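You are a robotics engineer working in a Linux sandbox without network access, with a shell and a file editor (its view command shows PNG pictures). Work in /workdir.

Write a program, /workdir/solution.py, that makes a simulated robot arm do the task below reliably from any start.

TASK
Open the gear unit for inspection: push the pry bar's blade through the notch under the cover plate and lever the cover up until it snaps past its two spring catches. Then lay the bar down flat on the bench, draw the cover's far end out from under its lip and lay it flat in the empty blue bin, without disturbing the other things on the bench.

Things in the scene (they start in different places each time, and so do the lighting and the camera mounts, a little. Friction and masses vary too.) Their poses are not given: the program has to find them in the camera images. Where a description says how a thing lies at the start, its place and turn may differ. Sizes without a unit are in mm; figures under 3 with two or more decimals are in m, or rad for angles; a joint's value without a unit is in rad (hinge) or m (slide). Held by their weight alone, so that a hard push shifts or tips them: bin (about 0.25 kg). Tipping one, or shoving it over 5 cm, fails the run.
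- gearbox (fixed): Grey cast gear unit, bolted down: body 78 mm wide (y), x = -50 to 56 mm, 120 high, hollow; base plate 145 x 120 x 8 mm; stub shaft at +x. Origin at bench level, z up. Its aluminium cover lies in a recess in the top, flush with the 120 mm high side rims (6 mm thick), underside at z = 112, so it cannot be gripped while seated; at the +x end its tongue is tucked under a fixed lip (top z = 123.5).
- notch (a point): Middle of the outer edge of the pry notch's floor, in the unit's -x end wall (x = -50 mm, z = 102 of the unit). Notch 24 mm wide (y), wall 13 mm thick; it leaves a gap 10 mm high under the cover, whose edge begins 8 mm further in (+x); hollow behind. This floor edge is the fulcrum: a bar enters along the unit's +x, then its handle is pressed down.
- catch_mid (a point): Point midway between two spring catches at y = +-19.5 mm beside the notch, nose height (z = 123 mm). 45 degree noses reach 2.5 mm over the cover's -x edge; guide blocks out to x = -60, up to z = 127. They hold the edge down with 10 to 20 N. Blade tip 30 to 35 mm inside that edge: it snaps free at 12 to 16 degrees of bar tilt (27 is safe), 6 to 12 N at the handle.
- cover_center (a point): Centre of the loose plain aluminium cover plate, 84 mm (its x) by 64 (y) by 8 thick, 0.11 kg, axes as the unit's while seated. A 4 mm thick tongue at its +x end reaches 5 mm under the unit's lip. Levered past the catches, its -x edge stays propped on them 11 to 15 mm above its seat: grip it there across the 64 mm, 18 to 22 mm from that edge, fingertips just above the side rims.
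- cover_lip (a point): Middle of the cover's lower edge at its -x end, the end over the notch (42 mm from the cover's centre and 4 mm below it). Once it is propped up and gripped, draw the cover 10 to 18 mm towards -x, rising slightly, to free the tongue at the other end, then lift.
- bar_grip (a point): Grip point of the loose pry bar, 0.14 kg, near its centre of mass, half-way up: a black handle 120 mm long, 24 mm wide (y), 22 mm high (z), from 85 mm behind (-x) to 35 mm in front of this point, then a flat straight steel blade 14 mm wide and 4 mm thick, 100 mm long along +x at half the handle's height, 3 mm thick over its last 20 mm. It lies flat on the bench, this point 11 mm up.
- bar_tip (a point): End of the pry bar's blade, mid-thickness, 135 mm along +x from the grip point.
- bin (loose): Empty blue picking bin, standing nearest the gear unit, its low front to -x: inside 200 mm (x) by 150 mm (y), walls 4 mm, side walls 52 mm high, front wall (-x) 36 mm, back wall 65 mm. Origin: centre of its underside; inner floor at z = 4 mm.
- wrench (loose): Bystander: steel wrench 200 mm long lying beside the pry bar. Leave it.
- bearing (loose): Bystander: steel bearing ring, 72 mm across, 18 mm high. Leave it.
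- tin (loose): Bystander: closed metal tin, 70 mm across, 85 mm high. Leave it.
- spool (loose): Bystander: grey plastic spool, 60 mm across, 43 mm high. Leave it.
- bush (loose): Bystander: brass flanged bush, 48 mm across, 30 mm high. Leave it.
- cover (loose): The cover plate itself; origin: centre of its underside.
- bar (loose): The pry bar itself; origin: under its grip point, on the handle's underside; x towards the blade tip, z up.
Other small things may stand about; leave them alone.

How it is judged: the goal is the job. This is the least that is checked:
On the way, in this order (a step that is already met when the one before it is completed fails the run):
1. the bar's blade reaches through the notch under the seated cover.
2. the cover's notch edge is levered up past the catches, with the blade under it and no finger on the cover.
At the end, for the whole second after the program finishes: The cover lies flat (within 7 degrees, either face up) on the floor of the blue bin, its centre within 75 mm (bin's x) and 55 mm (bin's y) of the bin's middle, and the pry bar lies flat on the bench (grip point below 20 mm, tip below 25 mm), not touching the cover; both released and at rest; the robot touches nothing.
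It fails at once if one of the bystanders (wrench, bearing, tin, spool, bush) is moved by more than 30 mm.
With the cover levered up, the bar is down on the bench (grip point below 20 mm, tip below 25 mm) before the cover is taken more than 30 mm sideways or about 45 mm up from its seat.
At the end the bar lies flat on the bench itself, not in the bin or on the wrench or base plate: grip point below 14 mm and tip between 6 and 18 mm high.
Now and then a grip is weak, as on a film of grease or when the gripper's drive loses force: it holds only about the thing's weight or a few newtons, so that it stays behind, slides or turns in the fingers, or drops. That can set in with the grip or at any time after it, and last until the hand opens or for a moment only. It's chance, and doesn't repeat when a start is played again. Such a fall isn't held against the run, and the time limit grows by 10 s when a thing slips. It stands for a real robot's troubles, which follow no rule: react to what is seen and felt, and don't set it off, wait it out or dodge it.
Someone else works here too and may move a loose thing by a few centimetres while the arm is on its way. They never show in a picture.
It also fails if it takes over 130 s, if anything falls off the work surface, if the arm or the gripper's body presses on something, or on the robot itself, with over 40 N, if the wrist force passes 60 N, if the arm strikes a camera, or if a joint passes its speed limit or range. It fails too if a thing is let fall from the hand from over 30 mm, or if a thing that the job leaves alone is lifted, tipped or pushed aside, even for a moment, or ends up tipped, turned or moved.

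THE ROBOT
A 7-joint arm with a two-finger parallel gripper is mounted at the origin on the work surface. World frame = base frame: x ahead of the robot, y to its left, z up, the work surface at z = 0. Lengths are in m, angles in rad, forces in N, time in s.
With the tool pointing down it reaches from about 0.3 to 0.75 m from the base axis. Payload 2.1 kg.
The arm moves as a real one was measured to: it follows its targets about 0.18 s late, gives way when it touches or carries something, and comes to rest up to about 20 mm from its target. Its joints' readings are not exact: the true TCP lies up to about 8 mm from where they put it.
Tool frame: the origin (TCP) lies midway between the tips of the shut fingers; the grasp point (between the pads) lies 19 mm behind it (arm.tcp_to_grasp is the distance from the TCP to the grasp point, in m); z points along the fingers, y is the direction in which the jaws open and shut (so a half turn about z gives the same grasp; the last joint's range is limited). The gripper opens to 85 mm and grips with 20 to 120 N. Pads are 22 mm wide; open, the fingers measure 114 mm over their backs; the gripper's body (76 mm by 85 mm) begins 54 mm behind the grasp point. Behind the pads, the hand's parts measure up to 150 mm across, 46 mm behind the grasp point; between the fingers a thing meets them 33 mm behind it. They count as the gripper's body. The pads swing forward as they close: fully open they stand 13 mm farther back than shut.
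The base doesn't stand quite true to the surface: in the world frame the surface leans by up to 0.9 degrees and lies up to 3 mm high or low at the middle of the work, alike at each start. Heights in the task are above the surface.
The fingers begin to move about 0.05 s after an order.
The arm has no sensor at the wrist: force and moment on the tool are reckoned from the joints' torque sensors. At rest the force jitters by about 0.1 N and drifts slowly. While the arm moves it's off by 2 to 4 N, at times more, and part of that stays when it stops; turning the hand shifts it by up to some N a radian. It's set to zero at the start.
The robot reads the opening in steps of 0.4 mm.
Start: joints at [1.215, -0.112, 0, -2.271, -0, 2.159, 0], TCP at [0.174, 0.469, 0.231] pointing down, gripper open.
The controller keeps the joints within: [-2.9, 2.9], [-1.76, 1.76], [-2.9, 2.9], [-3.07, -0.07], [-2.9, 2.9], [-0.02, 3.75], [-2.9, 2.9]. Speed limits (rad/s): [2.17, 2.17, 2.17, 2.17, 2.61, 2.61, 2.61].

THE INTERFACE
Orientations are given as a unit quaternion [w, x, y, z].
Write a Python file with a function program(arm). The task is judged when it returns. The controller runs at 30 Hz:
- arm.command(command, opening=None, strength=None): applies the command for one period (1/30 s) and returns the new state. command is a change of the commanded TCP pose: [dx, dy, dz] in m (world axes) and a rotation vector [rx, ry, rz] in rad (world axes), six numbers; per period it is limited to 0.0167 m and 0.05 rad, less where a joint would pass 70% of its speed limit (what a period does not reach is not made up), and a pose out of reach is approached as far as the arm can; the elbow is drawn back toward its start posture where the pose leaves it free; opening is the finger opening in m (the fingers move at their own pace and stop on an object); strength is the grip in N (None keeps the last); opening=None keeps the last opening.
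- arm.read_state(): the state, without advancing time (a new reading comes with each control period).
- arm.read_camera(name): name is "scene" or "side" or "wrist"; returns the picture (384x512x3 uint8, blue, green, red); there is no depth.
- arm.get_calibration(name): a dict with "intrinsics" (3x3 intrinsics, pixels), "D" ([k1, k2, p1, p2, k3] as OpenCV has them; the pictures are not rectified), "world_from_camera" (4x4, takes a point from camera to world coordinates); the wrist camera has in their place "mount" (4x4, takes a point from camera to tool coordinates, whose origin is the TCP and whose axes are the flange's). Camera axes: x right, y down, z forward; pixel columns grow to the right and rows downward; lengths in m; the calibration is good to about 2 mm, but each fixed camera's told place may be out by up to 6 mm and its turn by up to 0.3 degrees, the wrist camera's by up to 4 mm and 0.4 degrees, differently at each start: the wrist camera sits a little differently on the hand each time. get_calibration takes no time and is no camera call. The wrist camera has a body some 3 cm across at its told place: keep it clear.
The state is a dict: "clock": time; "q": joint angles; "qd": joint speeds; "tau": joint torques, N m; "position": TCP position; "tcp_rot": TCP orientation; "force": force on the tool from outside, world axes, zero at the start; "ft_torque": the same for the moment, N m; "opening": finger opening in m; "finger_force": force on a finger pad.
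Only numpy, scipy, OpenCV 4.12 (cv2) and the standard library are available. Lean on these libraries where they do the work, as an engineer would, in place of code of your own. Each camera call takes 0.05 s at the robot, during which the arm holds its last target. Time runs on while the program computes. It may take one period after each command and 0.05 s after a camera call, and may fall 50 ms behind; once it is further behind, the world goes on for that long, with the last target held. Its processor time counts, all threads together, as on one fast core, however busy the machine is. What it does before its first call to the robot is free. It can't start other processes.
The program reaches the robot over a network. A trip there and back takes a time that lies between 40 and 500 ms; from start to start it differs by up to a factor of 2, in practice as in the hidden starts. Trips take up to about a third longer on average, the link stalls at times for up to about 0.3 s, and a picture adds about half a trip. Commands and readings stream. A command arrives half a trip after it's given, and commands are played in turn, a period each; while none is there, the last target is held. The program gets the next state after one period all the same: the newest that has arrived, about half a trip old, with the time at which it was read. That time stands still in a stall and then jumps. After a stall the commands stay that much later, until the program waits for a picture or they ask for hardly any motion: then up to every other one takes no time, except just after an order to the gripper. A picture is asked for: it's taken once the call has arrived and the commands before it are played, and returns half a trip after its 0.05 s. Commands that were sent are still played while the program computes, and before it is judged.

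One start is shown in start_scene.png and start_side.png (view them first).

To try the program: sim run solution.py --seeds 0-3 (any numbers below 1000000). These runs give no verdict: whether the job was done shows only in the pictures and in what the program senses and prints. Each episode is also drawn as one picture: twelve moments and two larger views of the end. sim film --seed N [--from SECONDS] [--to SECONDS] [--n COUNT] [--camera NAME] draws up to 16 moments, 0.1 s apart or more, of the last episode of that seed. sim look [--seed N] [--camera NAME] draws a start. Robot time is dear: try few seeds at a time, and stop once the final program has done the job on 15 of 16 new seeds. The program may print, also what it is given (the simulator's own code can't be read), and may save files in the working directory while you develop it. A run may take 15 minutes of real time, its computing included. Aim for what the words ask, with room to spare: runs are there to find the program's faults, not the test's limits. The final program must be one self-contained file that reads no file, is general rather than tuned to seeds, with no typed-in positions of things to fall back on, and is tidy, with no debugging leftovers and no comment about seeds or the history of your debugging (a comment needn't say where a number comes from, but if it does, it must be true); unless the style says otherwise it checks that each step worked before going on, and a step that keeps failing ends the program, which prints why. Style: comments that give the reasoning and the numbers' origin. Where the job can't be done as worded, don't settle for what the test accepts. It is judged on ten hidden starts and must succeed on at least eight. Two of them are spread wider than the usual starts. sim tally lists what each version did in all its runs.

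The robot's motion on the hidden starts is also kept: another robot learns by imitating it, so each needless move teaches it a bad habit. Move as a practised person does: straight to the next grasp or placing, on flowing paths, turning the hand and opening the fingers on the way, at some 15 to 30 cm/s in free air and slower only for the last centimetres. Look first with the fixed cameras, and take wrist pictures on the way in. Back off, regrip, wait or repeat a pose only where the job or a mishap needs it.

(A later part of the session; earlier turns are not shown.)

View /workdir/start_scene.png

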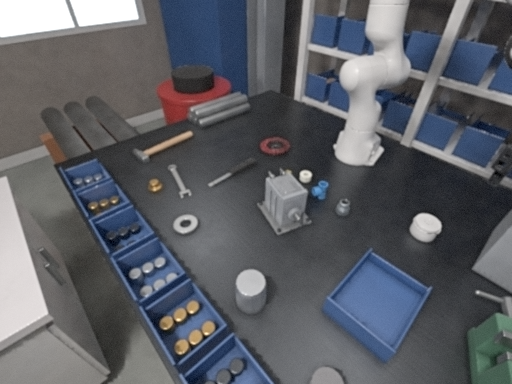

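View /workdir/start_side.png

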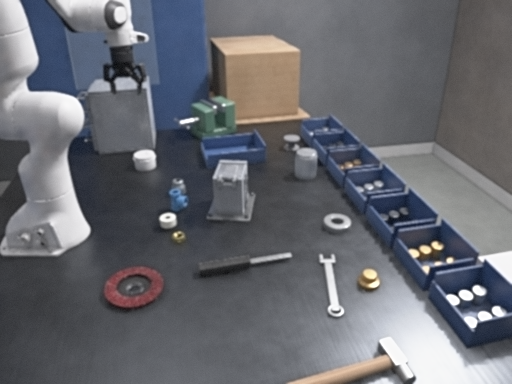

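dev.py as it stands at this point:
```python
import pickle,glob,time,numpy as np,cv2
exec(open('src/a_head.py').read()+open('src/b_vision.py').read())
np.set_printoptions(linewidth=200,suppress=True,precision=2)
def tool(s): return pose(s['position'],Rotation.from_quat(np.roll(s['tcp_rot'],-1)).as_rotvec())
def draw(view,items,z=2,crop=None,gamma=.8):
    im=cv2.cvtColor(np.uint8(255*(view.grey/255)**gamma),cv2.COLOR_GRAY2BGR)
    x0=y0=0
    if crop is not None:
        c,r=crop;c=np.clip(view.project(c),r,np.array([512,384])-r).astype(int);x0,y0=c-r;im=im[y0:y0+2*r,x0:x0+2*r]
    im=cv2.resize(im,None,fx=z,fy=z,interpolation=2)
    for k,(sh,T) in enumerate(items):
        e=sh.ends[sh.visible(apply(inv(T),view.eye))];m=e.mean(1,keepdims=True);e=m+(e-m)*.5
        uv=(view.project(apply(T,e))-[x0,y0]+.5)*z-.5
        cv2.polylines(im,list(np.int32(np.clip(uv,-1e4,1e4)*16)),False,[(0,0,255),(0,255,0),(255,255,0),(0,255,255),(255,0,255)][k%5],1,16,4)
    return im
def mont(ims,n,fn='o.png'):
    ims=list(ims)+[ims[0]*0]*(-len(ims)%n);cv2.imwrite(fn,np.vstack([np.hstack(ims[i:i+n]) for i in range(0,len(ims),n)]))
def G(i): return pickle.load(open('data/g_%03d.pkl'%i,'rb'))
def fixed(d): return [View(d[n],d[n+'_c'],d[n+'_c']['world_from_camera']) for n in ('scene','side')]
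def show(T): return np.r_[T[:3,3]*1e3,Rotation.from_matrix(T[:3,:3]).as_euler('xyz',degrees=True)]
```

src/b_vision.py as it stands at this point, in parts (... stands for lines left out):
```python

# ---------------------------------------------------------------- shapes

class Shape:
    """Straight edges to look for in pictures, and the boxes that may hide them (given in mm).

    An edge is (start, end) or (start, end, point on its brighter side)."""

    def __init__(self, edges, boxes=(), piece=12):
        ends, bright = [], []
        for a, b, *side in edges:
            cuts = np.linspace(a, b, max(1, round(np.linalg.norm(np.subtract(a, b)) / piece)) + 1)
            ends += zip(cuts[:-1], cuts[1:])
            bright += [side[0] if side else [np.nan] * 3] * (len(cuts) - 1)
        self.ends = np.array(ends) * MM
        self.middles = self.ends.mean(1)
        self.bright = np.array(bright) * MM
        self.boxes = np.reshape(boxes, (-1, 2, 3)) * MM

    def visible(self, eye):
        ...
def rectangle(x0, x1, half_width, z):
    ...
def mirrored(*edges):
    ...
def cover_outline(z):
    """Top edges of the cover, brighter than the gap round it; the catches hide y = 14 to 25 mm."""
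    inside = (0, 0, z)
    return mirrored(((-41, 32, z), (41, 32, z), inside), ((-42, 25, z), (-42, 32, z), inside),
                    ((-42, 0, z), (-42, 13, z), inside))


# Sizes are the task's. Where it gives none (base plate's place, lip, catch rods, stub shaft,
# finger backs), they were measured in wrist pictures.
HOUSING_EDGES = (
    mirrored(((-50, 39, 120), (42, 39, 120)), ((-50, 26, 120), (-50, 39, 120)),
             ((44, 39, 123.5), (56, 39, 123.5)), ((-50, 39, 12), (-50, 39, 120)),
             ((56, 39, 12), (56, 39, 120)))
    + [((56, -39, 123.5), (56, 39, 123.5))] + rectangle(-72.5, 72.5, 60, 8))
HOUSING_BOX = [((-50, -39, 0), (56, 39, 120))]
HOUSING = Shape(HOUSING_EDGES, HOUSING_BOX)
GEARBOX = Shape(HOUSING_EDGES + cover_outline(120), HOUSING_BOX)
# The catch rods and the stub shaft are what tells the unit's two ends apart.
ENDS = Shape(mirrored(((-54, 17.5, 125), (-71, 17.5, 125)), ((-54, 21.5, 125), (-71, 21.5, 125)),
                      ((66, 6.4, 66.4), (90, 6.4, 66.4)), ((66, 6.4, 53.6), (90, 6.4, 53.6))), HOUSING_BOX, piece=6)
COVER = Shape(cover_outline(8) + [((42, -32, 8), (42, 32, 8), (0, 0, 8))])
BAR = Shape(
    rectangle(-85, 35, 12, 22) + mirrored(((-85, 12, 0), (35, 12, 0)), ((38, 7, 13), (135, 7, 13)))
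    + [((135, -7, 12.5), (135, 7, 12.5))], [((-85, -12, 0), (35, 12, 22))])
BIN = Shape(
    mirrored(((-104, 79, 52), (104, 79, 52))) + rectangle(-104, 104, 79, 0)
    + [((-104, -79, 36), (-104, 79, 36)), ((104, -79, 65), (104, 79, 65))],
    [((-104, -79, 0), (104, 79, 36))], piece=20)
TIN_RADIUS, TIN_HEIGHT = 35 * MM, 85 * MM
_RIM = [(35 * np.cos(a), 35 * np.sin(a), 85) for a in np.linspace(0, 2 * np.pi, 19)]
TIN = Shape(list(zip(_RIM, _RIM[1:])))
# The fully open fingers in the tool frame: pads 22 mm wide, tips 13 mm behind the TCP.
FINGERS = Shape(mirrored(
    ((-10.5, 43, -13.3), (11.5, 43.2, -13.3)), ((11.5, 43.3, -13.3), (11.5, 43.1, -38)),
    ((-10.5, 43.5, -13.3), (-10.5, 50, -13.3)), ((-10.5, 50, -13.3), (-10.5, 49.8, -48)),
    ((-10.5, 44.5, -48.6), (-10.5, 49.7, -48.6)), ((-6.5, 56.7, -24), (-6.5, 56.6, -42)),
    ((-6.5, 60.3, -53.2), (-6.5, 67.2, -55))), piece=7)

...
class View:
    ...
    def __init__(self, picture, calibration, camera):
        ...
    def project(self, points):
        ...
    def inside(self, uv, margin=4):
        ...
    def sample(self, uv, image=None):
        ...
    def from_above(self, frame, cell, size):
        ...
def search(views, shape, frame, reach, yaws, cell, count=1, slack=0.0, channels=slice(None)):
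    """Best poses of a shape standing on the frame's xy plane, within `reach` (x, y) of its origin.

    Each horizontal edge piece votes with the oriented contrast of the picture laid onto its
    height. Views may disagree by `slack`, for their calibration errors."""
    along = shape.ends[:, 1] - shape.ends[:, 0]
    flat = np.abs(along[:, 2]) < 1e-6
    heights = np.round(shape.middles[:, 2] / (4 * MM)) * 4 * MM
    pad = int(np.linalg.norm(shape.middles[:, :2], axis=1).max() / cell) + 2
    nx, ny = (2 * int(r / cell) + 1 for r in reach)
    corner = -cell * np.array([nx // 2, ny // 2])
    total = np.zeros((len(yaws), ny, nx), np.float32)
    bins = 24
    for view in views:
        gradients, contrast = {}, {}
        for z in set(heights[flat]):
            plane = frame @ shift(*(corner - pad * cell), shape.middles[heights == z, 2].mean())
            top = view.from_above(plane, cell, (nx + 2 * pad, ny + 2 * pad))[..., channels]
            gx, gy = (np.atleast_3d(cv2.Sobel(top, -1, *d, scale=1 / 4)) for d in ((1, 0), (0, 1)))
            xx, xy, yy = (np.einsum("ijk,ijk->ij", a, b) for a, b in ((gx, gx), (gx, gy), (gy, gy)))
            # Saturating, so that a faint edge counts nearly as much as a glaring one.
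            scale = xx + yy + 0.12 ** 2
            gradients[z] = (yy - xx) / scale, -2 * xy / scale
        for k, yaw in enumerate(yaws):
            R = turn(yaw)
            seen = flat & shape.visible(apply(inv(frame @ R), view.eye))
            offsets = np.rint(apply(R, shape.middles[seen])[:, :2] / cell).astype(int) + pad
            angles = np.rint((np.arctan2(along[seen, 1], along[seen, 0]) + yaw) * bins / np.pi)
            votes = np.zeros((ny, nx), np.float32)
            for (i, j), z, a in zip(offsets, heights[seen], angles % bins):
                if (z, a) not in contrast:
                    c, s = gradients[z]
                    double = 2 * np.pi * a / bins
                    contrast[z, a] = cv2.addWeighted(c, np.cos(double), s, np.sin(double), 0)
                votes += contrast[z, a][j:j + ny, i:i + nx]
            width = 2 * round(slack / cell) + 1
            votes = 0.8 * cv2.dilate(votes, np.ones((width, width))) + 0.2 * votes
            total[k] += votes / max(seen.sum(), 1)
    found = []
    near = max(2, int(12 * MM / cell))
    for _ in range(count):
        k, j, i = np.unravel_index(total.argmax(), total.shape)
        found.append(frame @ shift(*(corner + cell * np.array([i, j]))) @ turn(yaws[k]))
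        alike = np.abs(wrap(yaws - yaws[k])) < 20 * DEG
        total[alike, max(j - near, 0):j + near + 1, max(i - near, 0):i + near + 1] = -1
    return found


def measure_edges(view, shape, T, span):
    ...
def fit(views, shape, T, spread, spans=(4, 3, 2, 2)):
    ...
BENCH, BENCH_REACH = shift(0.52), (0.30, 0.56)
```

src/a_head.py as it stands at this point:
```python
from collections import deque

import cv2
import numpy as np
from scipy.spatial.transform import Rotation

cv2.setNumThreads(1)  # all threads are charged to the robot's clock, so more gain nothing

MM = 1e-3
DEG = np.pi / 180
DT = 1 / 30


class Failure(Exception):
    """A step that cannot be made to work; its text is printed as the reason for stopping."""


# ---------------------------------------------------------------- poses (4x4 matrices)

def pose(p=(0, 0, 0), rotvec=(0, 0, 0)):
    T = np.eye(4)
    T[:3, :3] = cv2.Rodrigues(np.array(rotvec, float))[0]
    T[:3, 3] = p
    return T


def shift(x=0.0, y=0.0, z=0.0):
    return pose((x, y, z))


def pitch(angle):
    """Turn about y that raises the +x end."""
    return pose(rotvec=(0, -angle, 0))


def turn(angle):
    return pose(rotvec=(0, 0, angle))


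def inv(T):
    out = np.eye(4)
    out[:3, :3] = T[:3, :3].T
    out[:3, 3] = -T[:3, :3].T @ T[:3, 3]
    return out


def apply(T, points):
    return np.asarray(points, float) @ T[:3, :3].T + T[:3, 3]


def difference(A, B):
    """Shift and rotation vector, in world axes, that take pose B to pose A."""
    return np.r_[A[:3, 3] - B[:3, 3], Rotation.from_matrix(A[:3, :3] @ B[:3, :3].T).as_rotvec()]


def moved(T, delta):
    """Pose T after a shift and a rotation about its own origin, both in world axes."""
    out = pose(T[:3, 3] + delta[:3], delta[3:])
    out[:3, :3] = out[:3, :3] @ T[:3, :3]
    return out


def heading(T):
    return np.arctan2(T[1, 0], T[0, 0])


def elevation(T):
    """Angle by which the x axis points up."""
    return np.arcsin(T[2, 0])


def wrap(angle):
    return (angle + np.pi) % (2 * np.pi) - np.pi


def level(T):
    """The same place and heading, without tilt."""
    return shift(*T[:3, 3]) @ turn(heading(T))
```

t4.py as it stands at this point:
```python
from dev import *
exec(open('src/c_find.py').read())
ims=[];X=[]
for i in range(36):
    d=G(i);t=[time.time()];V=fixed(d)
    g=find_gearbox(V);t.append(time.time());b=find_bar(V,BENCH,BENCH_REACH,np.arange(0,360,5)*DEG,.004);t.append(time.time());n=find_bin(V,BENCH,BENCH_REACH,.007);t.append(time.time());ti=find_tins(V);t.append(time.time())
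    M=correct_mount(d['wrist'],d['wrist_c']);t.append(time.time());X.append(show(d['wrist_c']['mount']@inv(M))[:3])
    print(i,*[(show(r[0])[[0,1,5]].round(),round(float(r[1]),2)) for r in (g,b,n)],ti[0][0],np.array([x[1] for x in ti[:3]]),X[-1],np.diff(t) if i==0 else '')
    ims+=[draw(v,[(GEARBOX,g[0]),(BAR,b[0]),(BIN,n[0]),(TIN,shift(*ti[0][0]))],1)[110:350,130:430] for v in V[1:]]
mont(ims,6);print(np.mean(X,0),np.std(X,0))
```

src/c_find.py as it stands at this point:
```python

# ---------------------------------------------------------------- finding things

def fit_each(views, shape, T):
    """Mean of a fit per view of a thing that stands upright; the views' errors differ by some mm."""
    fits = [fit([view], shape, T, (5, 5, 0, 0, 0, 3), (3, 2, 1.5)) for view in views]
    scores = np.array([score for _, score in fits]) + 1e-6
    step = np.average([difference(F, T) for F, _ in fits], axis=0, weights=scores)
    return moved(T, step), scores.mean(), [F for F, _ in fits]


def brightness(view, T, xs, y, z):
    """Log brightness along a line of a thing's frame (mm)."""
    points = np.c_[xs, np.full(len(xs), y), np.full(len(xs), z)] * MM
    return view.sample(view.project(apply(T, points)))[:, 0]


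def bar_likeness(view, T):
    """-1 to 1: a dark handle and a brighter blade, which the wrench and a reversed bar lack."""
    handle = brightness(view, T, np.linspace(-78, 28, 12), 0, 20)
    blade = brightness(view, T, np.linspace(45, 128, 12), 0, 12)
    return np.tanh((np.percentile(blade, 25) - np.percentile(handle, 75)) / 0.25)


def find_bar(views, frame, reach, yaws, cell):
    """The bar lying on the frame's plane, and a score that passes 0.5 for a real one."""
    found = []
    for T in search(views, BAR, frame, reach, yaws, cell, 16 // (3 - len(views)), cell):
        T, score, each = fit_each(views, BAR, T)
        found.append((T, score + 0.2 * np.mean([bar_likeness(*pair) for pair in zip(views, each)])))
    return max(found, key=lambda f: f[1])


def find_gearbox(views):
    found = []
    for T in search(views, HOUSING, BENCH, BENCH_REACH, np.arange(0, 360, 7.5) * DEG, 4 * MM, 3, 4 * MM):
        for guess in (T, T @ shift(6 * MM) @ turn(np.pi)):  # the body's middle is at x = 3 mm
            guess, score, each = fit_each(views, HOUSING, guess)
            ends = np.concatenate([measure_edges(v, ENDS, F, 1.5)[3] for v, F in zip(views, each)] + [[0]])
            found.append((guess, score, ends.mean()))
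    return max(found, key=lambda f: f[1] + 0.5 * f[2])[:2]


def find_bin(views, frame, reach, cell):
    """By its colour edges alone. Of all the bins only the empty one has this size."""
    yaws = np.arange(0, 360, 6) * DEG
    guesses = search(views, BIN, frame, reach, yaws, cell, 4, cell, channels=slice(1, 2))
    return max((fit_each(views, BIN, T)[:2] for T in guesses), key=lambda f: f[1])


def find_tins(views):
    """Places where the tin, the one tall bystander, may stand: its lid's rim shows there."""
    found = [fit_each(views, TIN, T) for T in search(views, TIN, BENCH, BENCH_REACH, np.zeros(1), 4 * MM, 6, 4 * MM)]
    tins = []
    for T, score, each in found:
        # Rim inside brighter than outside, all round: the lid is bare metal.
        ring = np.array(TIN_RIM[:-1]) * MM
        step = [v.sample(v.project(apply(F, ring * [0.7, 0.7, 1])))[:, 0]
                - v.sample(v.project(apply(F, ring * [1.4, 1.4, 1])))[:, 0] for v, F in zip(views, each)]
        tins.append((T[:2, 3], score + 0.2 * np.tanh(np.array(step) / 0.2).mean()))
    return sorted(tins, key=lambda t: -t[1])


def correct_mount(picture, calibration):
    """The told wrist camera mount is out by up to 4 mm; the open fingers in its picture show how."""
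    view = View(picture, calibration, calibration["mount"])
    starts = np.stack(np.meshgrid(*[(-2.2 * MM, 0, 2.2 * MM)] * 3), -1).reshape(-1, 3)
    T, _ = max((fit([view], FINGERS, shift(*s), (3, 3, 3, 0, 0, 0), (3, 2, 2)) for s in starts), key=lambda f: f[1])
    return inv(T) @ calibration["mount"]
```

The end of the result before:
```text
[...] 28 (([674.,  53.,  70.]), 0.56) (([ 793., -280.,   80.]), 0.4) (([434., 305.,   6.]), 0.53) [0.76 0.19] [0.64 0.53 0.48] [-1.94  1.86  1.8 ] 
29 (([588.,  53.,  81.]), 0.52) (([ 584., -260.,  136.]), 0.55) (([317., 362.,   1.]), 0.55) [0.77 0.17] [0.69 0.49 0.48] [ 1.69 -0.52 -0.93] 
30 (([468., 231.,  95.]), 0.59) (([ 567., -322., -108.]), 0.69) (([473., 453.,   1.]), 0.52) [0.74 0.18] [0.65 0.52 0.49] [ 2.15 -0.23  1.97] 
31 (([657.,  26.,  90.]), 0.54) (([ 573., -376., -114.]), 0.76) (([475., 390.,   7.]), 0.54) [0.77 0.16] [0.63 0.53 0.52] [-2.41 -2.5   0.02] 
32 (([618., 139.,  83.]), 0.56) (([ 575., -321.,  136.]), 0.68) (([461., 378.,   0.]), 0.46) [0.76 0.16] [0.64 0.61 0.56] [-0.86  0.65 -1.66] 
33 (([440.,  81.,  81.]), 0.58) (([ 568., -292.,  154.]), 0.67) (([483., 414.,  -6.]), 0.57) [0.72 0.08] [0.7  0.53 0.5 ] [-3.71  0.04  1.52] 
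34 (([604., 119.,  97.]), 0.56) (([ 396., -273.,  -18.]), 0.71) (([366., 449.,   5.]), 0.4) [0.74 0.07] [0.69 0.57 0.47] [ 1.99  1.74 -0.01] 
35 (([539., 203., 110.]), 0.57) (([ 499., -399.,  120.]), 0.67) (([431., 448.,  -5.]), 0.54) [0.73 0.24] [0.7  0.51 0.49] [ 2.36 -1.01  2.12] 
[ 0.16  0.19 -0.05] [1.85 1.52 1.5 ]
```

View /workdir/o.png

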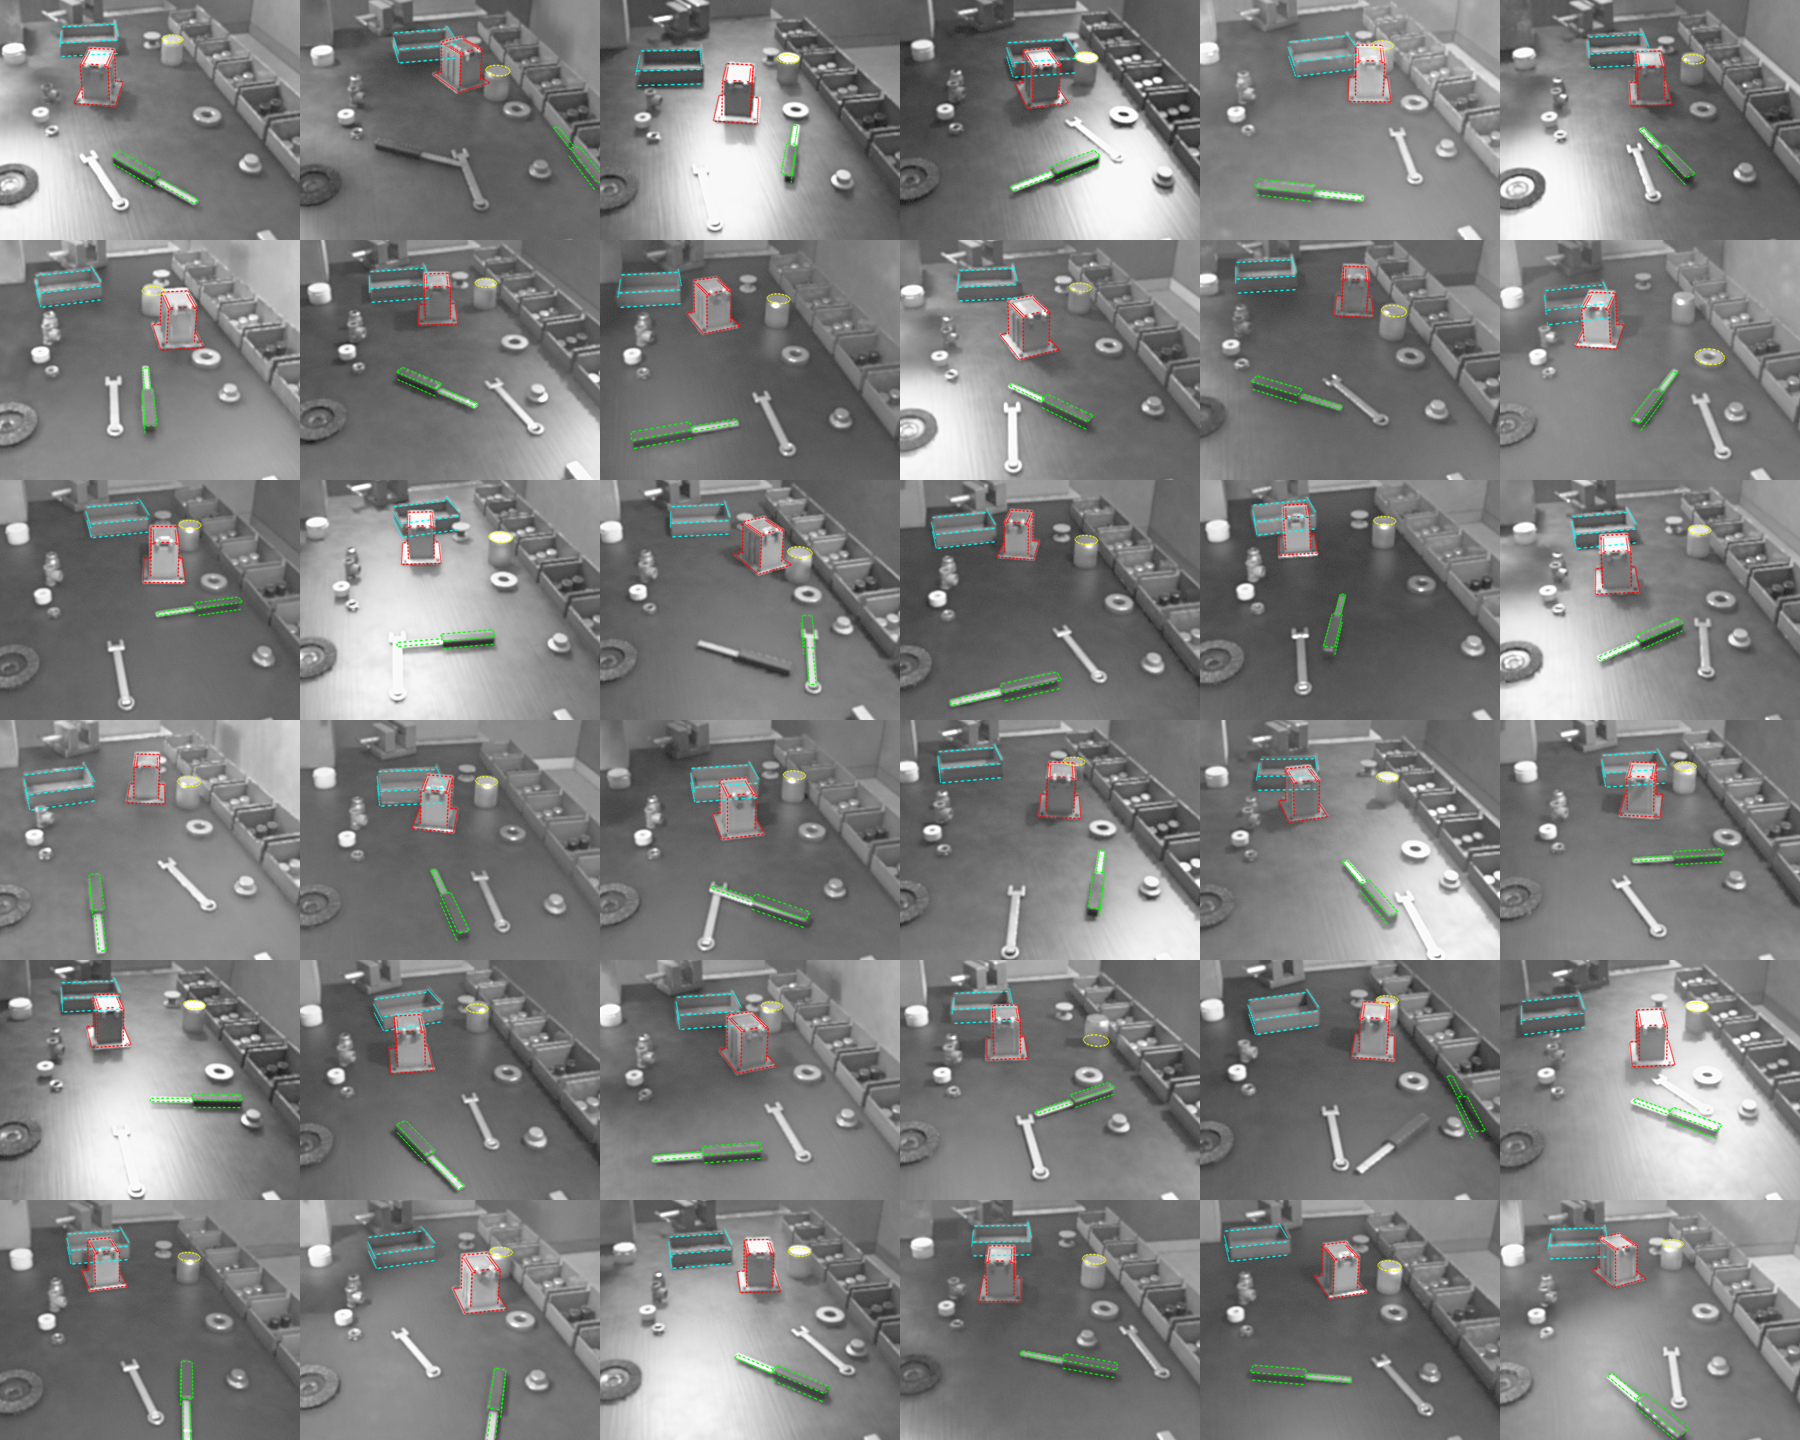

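```bash
cd /workdir; python3 - <<'E'
s=open('src/b_vision.py').read()
s=s.replace('''An edge is (start, end) or (start, end, point on its brighter side)."""

    def __init__(self, edges, boxes=(), piece=12):''','''An edge is (start, end) or (start, end, point on its brighter side). `light` and `dark`
    are points of the surface of which the first look brighter than the second."""

    def __init__(self, edges, boxes=(), piece=12, light=(), dark=()):''')
s=s.replace('''        self.boxes = np.reshape(boxes, (-1, 2, 3)) * MM
''','''        self.boxes = np.reshape(boxes, (-1, 2, 3)) * MM
        self.light, self.dark = np.reshape(light, (-1, 3)) * MM, np.reshape(dark, (-1, 3)) * MM
''')
s=s.replace('''[((-85, -12, 0), (35, 12, 22))])''','''[((-85, -12, 0), (35, 12, 22))],
    light=[(x, 0, 13) for x in (48, 72, 96, 120)], dark=[(x, 0, 13) for x in (-68, -38, -8, 22)])''')
s=s.replace('''        for k, yaw in enumerate(yaws):
''','''        if len(shape.light):
            plane = frame @ shift(*(corner - pad * cell), shape.light[0, 2])
            grey = view.from_above(plane, cell, (nx + 2 * pad, ny + 2 * pad))[..., 0].copy()
            lightest = cv2.dilate(grey, np.ones((3, 3)))

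        def under(image, points):
            """For each point of the shape, the image's values under it for all placings."""
            cells = np.rint(points[:, :2] / cell).astype(int) + pad
            return [image[j:j + ny, i:i + nx] for i, j in cells]

        for k, yaw in enumerate(yaws):
''')
s=s.replace('''            width = 2 * round''','''            votes /= max(seen.sum(), 1)
            if len(shape.light):
                step = (reduce(np.minimum, under(lightest, apply(R, shape.light)))
                        - reduce(np.maximum, under(grey, apply(R, shape.dark))))
                votes += np.clip(step, -0.25, 0.25)
            width = 2 * round''')
s=s.replace('''            votes = 0.8 * cv2.dilate(votes, np.ones((width, width))) + 0.2 * votes
            total[k] += votes / max(seen.sum(), 1)''','''            total[k] += 0.8 * cv2.dilate(votes, np.ones((width, width))) + 0.2 * votes''')
open('src/b_vision.py','w').write(s)
s=open('src/a_head.py').read().replace('from collections import deque','from functools import reduce');open('src/a_head.py','w').write(s)
s=open('src/c_find.py').read()
a=s.index('def find_tins');b=s.index('def correct_mount')
s=s[:a]+'''def find_tin(views):
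    """Place (x, y) of the tin, the one bystander tall enough to stand in the lever's way."""
    found = []
    for T in search(views, TIN, BENCH, BENCH_REACH, np.zeros(1), 4 * MM, 12, 4 * MM):
        T, _, each = fit_each(views, TIN, T)
        scores = []
        for view, F in zip(views, each):
            # A ring lying flat mimics the lid in one view; it lacks the upright sides, though.
            ray = F[:3, 3] - view.eye
            F = F @ turn(np.arctan2(ray[1], ray[0]))
            scores.append(np.mean([fit([view], s, F, [0] * 6, (1.5,))[1] for s in (TIN, TIN_SIDES)]))
        found.append((T[:2, 3], (np.mean(scores) + min(scores)) / 2))
    return sorted(found,key=lambda f:-f[1])


'''+s[b:]
open('src/c_find.py','w').write(s)
s=open('src/b_vision.py').read()
s=s.replace("# The fully open","TIN_SIDES = Shape(mirrored(((0, 35, 5), (0, 35, 80))))  # as seen along x\n# The fully open");open('src/b_vision.py','w').write(s)
E
sed -i 's/find_tins/find_tin/' t4.py;  python3 t4.py | sed 's/array//g'
```

```text
0 (([452.,  82.,  70.]), 0.58) (([ 492., -299.,  -54.]), 0.71) (([470., 445.,  -6.]), 0.58) [0.73 0.24] [0.5  0.27 0.27] [ 1.83 -1.56 -1.65] [0.14 0.21 0.06 0.06 0.04]
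1 (([642., 156., 110.]), 0.57) (([ 425., -183.,  -34.]), 0.64) (([566., 406.,   0.]), 0.47) [0.72 0.04] [0.47 0.4  0.34] [ 1.26  2.58 -0.4 ] 
2 (([552.,  25.,  74.]), 0.58) (([ 631., -213.,   66.]), 0.76) (([378., 295.,  -5.]), 0.55) [0.75 0.18] [0.33 0.3  0.29] [ 2.75 -0.42  0.64] 
3 (([557.,  57.,  95.]), 0.58) (([ 545., -284., -161.]), 0.72) (([598., 259.,   0.]), 0.49) [0.71 0.12] [0.52 0.32 0.31] [-0.75 -0.19 -0.73] 
4 (([663.,  32.,  73.]), 0.54) (([ 385., -333.,  -24.]), 0.68) (([575., 259.,  -1.]), 0.51) [0.75 0.16] [0.42 0.27 0.26] [-0.89 -0.21  2.77] 
5 (([581.,  92.,  81.]), 0.58) (([ 555., -227.,  107.]), 0.8) (([532., 393.,  -5.]), 0.55) [0.73 0.14] [0.39 0.34 0.3 ] [-2.91 -0.95  2.4 ] 
6 (([668.,  32.,  84.]), 0.51) (([ 513., -248.,   79.]), 0.73) (([384., 405.,   5.]), 0.57) [0.64 0.19] [0.41 0.3  0.24] [-0.44 -1.28 -2.73] 
7 (([568., 165.,  78.]), 0.58) (([ 455., -194.,  -49.]), 0.76) (([477., 392.,  -5.]), 0.52) [0.74 0.19] [0.47 0.3  0.3 ] [-0.27  0.94 -0.45] 
8 (([521., 165., 104.]), 0.55) (([ 365., -314.,    4.]), 0.69) (([337., 388.,  -1.]), 0.51) [0.72 0.12] [0.59 0.33 0.27] [ 0.69  1.53 -0.86] 
9 (([526.,  35., 102.]), 0.57) (([ 526., -259.,  130.]), 0.73) (([459., 439.,  -6.]), 0.59) [0.74 0.21] [0.42 0.28 0.26] [-0.15 -1.74 -0.83] 
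10 (([669., 196.,  75.]), 0.54) (([ 401., -204.,  -35.]), 0.67) (([403., 449.,  -1.]), 0.5) [0.73 0.  ] [0.45 0.28 0.25] [2.04 2.53 1.42] 
11 (([465.,  86.,  69.]), 0.61) (([ 534., -259.,   50.]), 0.7) (([415., 288.,   0.]), 0.41) [0.73 0.11] [0.45 0.28 0.27] [ 3.14 -1.06  1.84] 
12 (([631.,  66.,  76.]), 0.64) (([ 692., -148., -180.]), 0.68) (([551., 426.,  -0.]), 0.6) [0.75 0.2 ] [0.4  0.33 0.28] [-1.7   0.28 -0.11] 
13 (([527., 164.,  81.]), 0.59) (([ 532., -272.,  175.]), 0.64) (([584., 390.,   5.]), 0.54) [0.75 0.07] [0.44 0.26 0.26] [-0.28 -1.99 -1.74] 
14 (([663., 101., 106.]), 0.56) (([ 512., -336.,  142.]), 0.59) (([514., 412.,  -6.]), 0.51) [ 0.74 -0.02] [0.5  0.4  0.27] [ 1.5  -1.08  0.26] 
15 (([550., 268.,  70.]), 0.58) (([496., 336., -95.]), 0.5) (([371., 423.,   6.]), 0.57) [0.74 0.14] [0.43 0.31 0.3 ] [-1.06  3.53 -1.11] 
16 (([457., 249.,  84.]), 0.57) (([ 478., -208.,   68.]), 0.73) (([434., 448.,   1.]), 0.47) [0.73 0.19] [0.46 0.28 0.27] [1.67 0.74 0.1 ] 
17 (([470.,  39.,  84.]), 0.56) (([ 509., -237., -157.]), 0.75) (([473., 364.,   1.]), 0.56) [0.76 0.16] [0.43 0.31 0.29] [-2.71  0.78 -2.03] 
18 (([645., 204.,  73.]), 0.52) (([ 404., -288.,  -95.]), 0.74) (([366., 275.,   5.]), 0.47) [0.75 0.1 ] [0.37 0.28 0.25] [ 1.92 -0.44 -2.37] 
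19 (([543.,  85.,  72.]), 0.59) (([ 501., -308.,   95.]), 0.7) (([486., 278.,  -1.]), 0.47) [0.72 0.17] [0.5  0.34 0.33] [0.68 2.34 0.05] 
20 (([544.,  20.,  91.]), 0.62) (([ 534., -338.,  141.]), 0.66) (([549., 268.,  -2.]), 0.45) [0.76 0.15] [0.57 0.37 0.24] [-0.59 -0.32 -1.12] 
21 (([652.,  76.,  73.]), 0.57) (([ 624., -302.,   64.]), 0.73) (([413., 404.,   0.]), 0.52) [0.74 0.22] [0.37 0.31 0.28] [-1.62 -0.01 -0.64] 
22 (([468., 156.,  98.]), 0.52) (([ 567., -276.,  104.]), 0.7) (([446., 394.,  -6.]), 0.49) [0.75 0.19] [0.4  0.27 0.27] [ 1.28 -0.66  1.51] 
23 (([557., 107.,  74.]), 0.57) (([ 615., -187.,  175.]), 0.69) (([569., 337.,  -2.]), 0.55) [0.72 0.19] [0.45 0.29 0.26] [ 0.33 -0.27 -2.87] 
24 (([474., 166.,  90.]), 0.61) (([ 672., -216.,  165.]), 0.64) (([450., 461.,  -1.]), 0.53) [0.76 0.19] [0.46 0.33 0.33] [-3.19  2.85  1.77] 
25 (([496.,  53.,  84.]), 0.61) (([ 453., -321.,  -68.]), 0.73) (([540., 358.,   6.]), 0.52) [0.74 0.19] [0.4  0.31 0.29] [ 1.51  2.27 -0.88] 
26 (([597.,  47., 100.]), 0.56) (([ 447., -328.,  175.]), 0.63) (([532., 357.,  -2.]), 0.52) [0.72 0.22] [0.44 0.24 0.22] [ 2.88  0.85 -0.37] 
27 (([474., 124.,  83.]), 0.6) (([ 618., -180., -164.]), 0.73) (([434., 422.,  -5.]), 0.56) [0.76 0.12] [0.46 0.31 0.3 ] [-0.47 -2.31  1.34] 
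28 (([674.,  53.,  70.]), 0.56) (([ 801., -236.,   85.]), 0.49) (([434., 305.,   6.]), 0.53) [0.76 0.19] [0.43 0.31 0.3 ] [-1.94  1.86  1.8 ] 
29 (([588.,  53.,  81.]), 0.52) (([ 584., -260.,  136.]), 0.55) (([317., 362.,   1.]), 0.55) [0.77 0.17] [0.42 0.32 0.24] [ 1.69 -0.52 -0.93] 
30 (([468., 231.,  95.]), 0.59) (([ 567., -322., -108.]), 0.69) (([473., 453.,   1.]), 0.52) [0.74 0.18] [0.45 0.32 0.26] [ 2.15 -0.23  1.97] 
31 (([657.,  26.,  90.]), 0.54) (([ 573., -376., -114.]), 0.76) (([475., 390.,   7.]), 0.54) [0.77 0.16] [0.32 0.26 0.26] [-2.41 -2.5   0.02] 
32 (([618., 139.,  83.]), 0.56) (([ 575., -321.,  136.]), 0.68) (([461., 378.,   0.]), 0.46) [0.76 0.16] [0.38 0.32 0.31] [-0.86  0.65 -1.66] 
33 (([440.,  81.,  81.]), 0.58) (([ 568., -292.,  154.]), 0.67) (([483., 414.,  -6.]), 0.57) [0.72 0.08] [0.45 0.28 0.27] [-3.71  0.04  1.52] 
34 (([604., 119.,  97.]), 0.56) (([ 396., -273.,  -18.]), 0.71) (([366., 449.,   5.]), 0.4) [0.74 0.07] [0.54 0.36 0.36] [ 1.99  1.74 -0.01] 
35 (([539., 203., 110.]), 0.57) (([ 499., -399.,  120.]), 0.67) (([431., 448.,  -5.]), 0.54) [0.73 0.24] [0.47 0.27 0.23] [ 2.36 -1.01  2.12] 
[ 0.16  0.19 -0.05] [1.85 1.52 1.5 ]
```

```bash
cd /workdir; cat > t5.py <<'E'
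from dev import *
exec(open('src/c_find.py').read())
ims=[]
for i,(x,y) in ((15,(.44,-.37)),(28,(.62,-.33)),(24,(.65,-.21)),(29,(.58,-.26))):
    d=G(i);V=fixed(d)
    b=find_bar(V,shift(x,y),(.06,.06),np.arange(0,360,5)*DEG,.004);T,s,e=fit_each(V,BAR,b[0]);print(show(b[0]),b[1],[fit([v],BAR,F,[0]*6,(1.5,))[1] for v,F in zip(V,e)],[bar_likeness(v,F) for v,F in zip(V,e)])
    for v,n,F in zip(V,('scene','side'),e):
        ims.append(draw(v,[(BAR,F)],4,(np.array([x,y,0]),60)));c=np.clip(v.project(np.array([x,y,0])),60,[452,324]).astype(int)
        ims.append(cv2.resize(d[n][c[1]-60:c[1]+60,c[0]-60:c[0]+60],None,fx=4,fy=4,interpolation=2))
mont(ims,4)
E
python3 t5.py
```

View /workdir/o.png

```text
[ 423.37 -356.83   -0.      0.      0.   -170.33] 0.57095016079884 [np.float64(0.48785582715771214), np.float64(0.2291990270739627)] [np.float32(0.8674662), np.float32(0.98272175)]
[ 615.75 -329.91   -0.      0.      0.   -149.3 ] 0.6846510635171851 [np.float64(0.5232458243040325), np.float64(0.46445337201657066)] [np.float32(0.9207612), np.float32(0.99291563)]
[ 673.44 -215.35   -0.     -0.      0.    165.29] 0.6216574124699054 [np.float64(0.473391140021194), np.float64(0.38368913483396583)] [np.float32(0.9937541), np.float32(0.9699902)]
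[ 584.46 -259.87   -0.     -0.     -0.    135.58] 0.5531409197615981 [np.float64(0.498766634581423), np.float64(0.4068325006224178)] [np.float32(0.9811686), np.float32(0.0056628576)]
```

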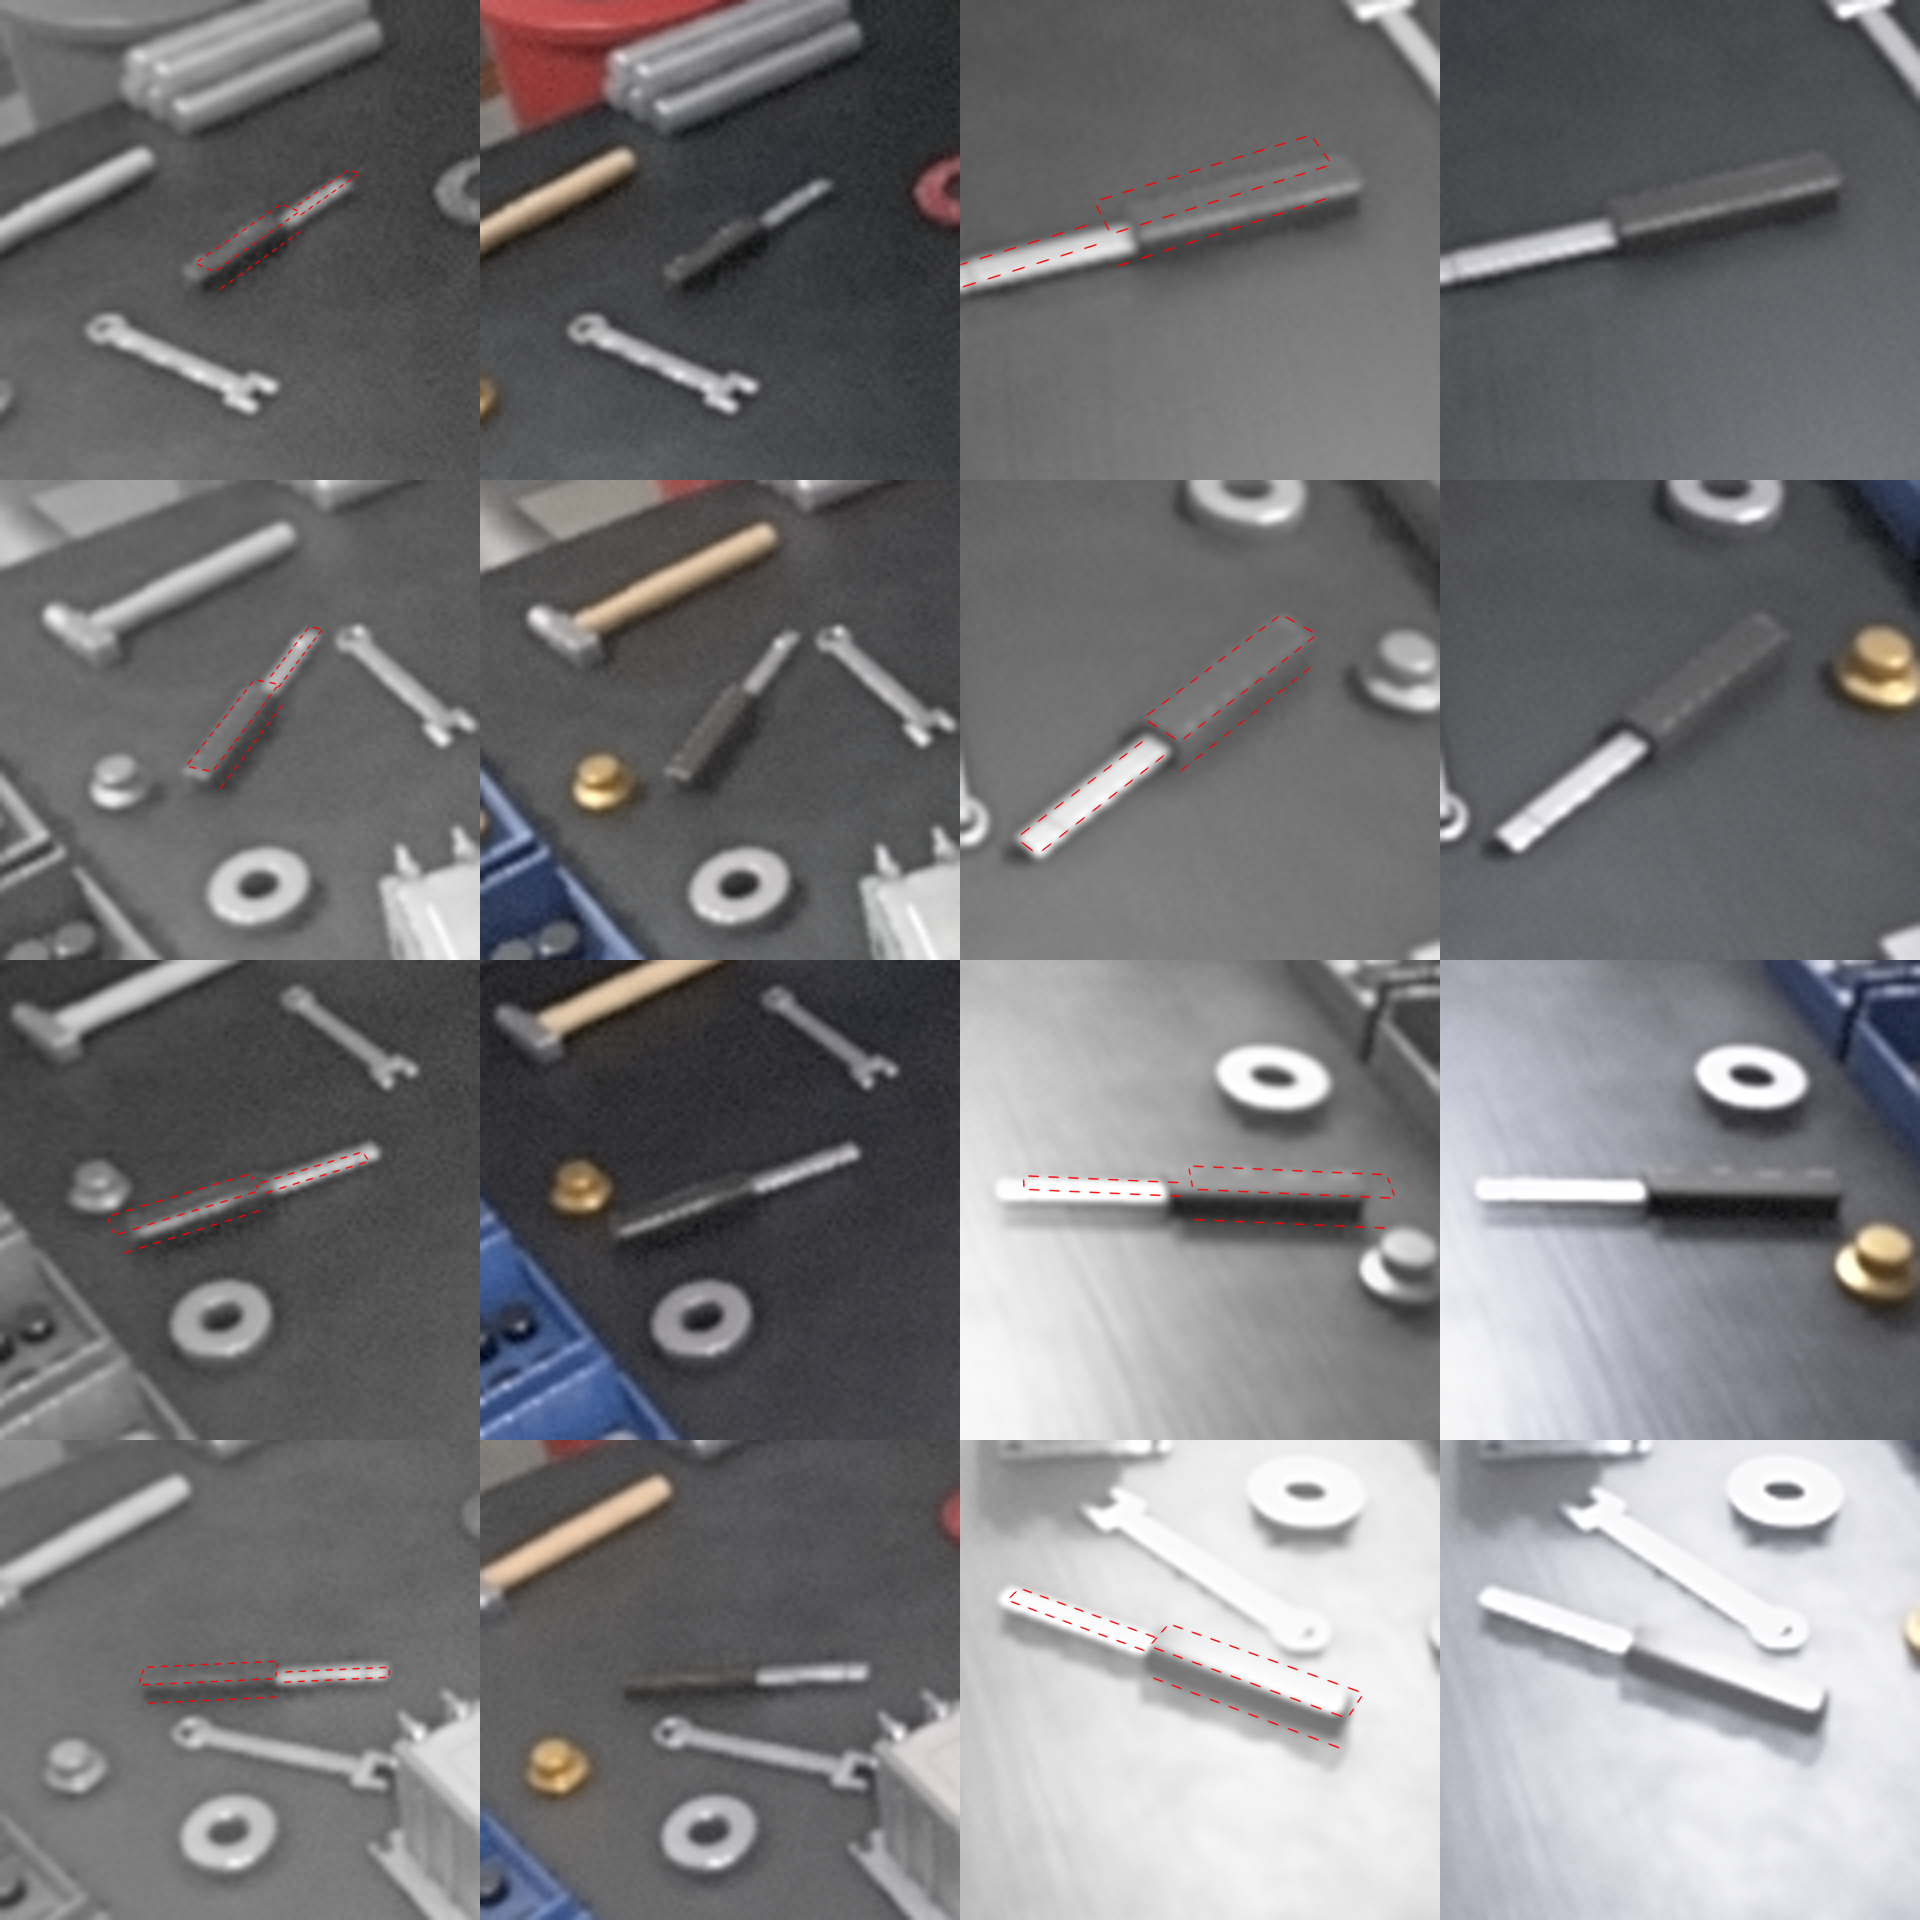

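```bash
cd /workdir; python3 - <<'E'
s=open('src/b_vision.py').read()
s=s.replace('''`light` and `dark`
    are points of the surface of which the first look brighter than the second."""

    def __init__(self, edges, boxes=(), piece=12, light=(), dark=()):''','''`contrasts` are
    groups of (brighter point, darker point) pairs; a group is worth as much as its weakest pair."""

    def __init__(self, edges, boxes=(), piece=12, contrasts=()):''')
s=s.replace('''        self.light, self.dark = np.reshape(light, (-1, 3)) * MM, np.reshape(dark, (-1, 3)) * MM
''','''        self.contrasts = [np.array(group) * MM for group in contrasts]
''')
s=s.replace('''    light=[(x, 0, 13) for x in (48, 72, 96, 120)], dark=[(x, 0, 13) for x in (-68, -38, -8, 22)])''',
'''    # The handle can match the bench, but the blade is a bright strip that ends at both ends.
    contrasts=[[((x, 0, 13), (x, y, 13)) for y in (-18, 18)] for x in (55, 85, 115)]
    + [[((46, 0, 13), (x, y, 13)) for x, y in ((22, 0), (15, -9), (15, 9), (0, 0))],
       [((70, 0, 13), (x, 0, 13)) for x in (-20, -45, -70)],
       [((125, 0, 13), (x, y, 13)) for x, y in ((148, 0), (146, -14), (146, 14))]])''')
a=s.index("        if len(shape.light):\n            plane");b=s.index("        for k, yaw in enumerate(yaws):")
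s=s[:a]+'''        if shape.contrasts:
            plane = frame @ shift(*(corner - pad * cell), shape.contrasts[0][0, 0, 2])
            grey = view.from_above(plane, cell, (nx + 2 * pad, ny + 2 * pad))[..., 0].copy()
'''+s[b:]
a=s.index("            if len(shape.light):");b=s.index("            width = 2")
s=s[:a]+'''            for group in shape.contrasts:
                cells = np.rint(apply(R, group)[..., :2] / cell).astype(int) + pad
                steps = [grey[j:j + ny, i:i + nx] - grey[v:v + ny, u:u + nx] for (i, j), (u, v) in cells]
                votes += np.clip(reduce(np.minimum, steps), -0.1, 0.25) * (2.5 / len(shape.contrasts))
'''+s[b:]
s=s.replace("max() / cell) + 2","max() / cell + 20 * MM / cell) + 1")
open('src/b_vision.py','w').write(s)
s=open('src/c_find.py').read()
a=s.index('def brightness');b=s.index('def find_gearbox')
s=s[:a]+'''def likeness(view, shape, T):
    """-1 to 1: how well the shape's light and dark spots show, in colourless grey."""
    values = []
    for group in shape.contrasts:
        uv = view.project(apply(T, group))
        if view.inside(uv).all():
            seen = view.sample(uv)
            coloured = np.abs(seen[:, 0, 1]).max() > 0.45
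            values.append(-1.0 if coloured else np.tanh((seen[:, 0, 0] - seen[:, 1, 0]).min() / 0.2))
    return np.mean(values) if values else 0.0


def find_bar(views, frame, reach, yaws, cell):
    """The bar lying on the frame's plane, and its score."""
    found = []
    for T in search(views, BAR, frame, reach, yaws, cell, 5 * len(views), cell):
        T, score, each = fit_each(views, BAR, T)
        found.append((T, score + 0.4 * np.mean([likeness(v, BAR, F) for v, F in zip(views, each)])))
    if DBG: print(np.array([[*show(T)[[0,1,5]].round(),s] for T,s in found[:1]+sorted(found,key=lambda f:-f[1])[:1]+[g for g in sorted(found,key=lambda f:-f[1]) if np.linalg.norm(difference(g[0],max(found,key=lambda f:f[1])[0])*[1,1,1,.1,.1,.1])>.04][:1]]).ravel())
    return max(found, key=lambda f: f[1])


'''+s[b:]
open('src/c_find.py','w').write(s)
E
cat > t5.py <<'E'
from dev import *
exec(open('src/c_find.py').read());DBG=1
for i in range(36):
    V=fixed(G(i));t=time.time();print(i,end=' ');b=find_bar(V,BENCH,BENCH_REACH,np.arange(0,360,5)*DEG,.004)
print(time.time()-t)
E
python3 t5.py
```

```text
0 [ 491.   -297.    -54.      0.93  491.   -297.    -54.      0.93  596.   -441.    125.      0.72]
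1 [ 428.   -183.    -34.      0.8   428.   -183.    -34.      0.8   536.   -558.      5.      0.65]
2 [ 631.   -213.     66.      0.96  631.   -213.     66.      0.96  575.    -52.     70.      0.69]
3 [ 545.   -284.   -161.      0.95  545.   -284.   -161.      0.95  380.   -340.     20.      0.77]
4 [ 385.   -333.    -24.      0.89  385.   -333.    -24.      0.89  639.   -328.     80.      0.66]
5 [ 555.  -227.   107.     1.   555.  -227.   107.     1.   507.   -60.   -75.     0.7]
6 [ 513.   -246.     79.      0.93  513.   -246.     79.      0.93  547.    -75.   -101.      0.77]
7 [ 457.   -197.    -49.      1.    457.   -197.    -49.      1.    568.   -327.    130.      0.74]
8 [ 365.   -314.      4.      0.9   365.   -314.      4.      0.9   580.   -368.     90.      0.61]
9 [ 526.   -259.    130.      0.93  526.   -259.    130.      0.93  416.   -125.    -51.      0.72]
10 [ 401.   -204.    -35.      0.89  401.   -204.    -35.      0.89  543.   -304.    145.      0.72]
11 [ 540.   -252.     49.      0.89  540.   -252.     49.      0.89  654.   -129.   -135.      0.72]
12 [ 692.  -148.  -180.     0.9  692.  -148.  -180.     0.9  516.  -148.     0.     0.7]
13 [ 532.   -272.    175.      0.78  532.   -272.    175.      0.78  597.    239.   -101.      0.7 ]
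14 [ 516.   -325.    145.      0.83  516.   -325.    145.      0.83  661.   -299.   -113.      0.66]
15 [ 436.   -357.   -175.      0.5   265.   -384.     10.      0.69  388.   -373.      9.      0.56]
16 [ 478.   -208.     68.      0.94  478.   -208.     68.      0.94  541.    -44.   -111.      0.77]
17 [ 509.   -237.   -157.      0.94  509.   -237.   -157.      0.94  630.   -253.   -106.      0.66]
18 [ 403.   -292.    -95.      0.92  403.   -292.    -95.      0.92  389.   -460.     85.      0.73]
19 [ 501.   -308.     95.      0.9   501.   -308.     95.      0.9   484.   -128.    -85.      0.74]
20 [ 532.   -338.    144.      0.78  532.   -338.    144.      0.78  445.   -252.   -109.      0.67]
21 [ 624.   -302.     64.      0.92  624.   -302.     64.      0.92  447.   -315.   -109.      0.68]
22 [ 567.   -276.    104.      0.91  567.   -276.    104.      0.91  531.   -108.    -80.      0.72]
23 [ 615.   -187.    175.      0.89  615.   -187.    175.      0.89  445.   -172.     -5.      0.69]
24 [ 660.   -214.    165.      0.84  660.   -214.    165.      0.84  518.     80.     84.      0.68]
25 [ 453.   -321.    -68.      0.93  453.   -321.    -68.      0.93  606.   -216.    -90.      0.67]
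26 [ 448.   -324.    174.      0.87  448.   -324.    174.      0.87  612.   -396.     90.      0.54]
27 [ 618.   -180.   -164.      0.89  618.   -180.   -164.      0.89  541.    196.   -101.      0.61]
28 [ 616.   -330.   -149.      0.89  616.   -330.   -149.      0.89  471.   -416.     30.      0.7 ]
29 [ 585.   -262.    136.      0.74  585.   -262.    136.      0.74  461.   -141.    -45.      0.61]
30 [ 567.   -322.   -108.      0.89  567.   -322.   -108.      0.89  510.   -492.     71.      0.8 ]
31 [ 573.   -376.   -114.      0.96  573.   -376.   -114.      0.96  504.   -529.     65.      0.81]
32 [ 576.   -322.    136.      0.86  576.   -322.    136.      0.86  704.   -276.    115.      0.68]
33 [ 568.   -292.    154.      0.87  568.   -292.    154.      0.87  412.   -216.    -25.      0.73]
34 [ 396.   -273.    -18.      0.91  396.   -273.    -18.      0.91  559.   -328.    161.      0.72]
35 [ 499.   -399.    120.      0.87  499.   -399.    120.      0.87  592.   -252.   -105.      0.67]
0.21397876739501953
```

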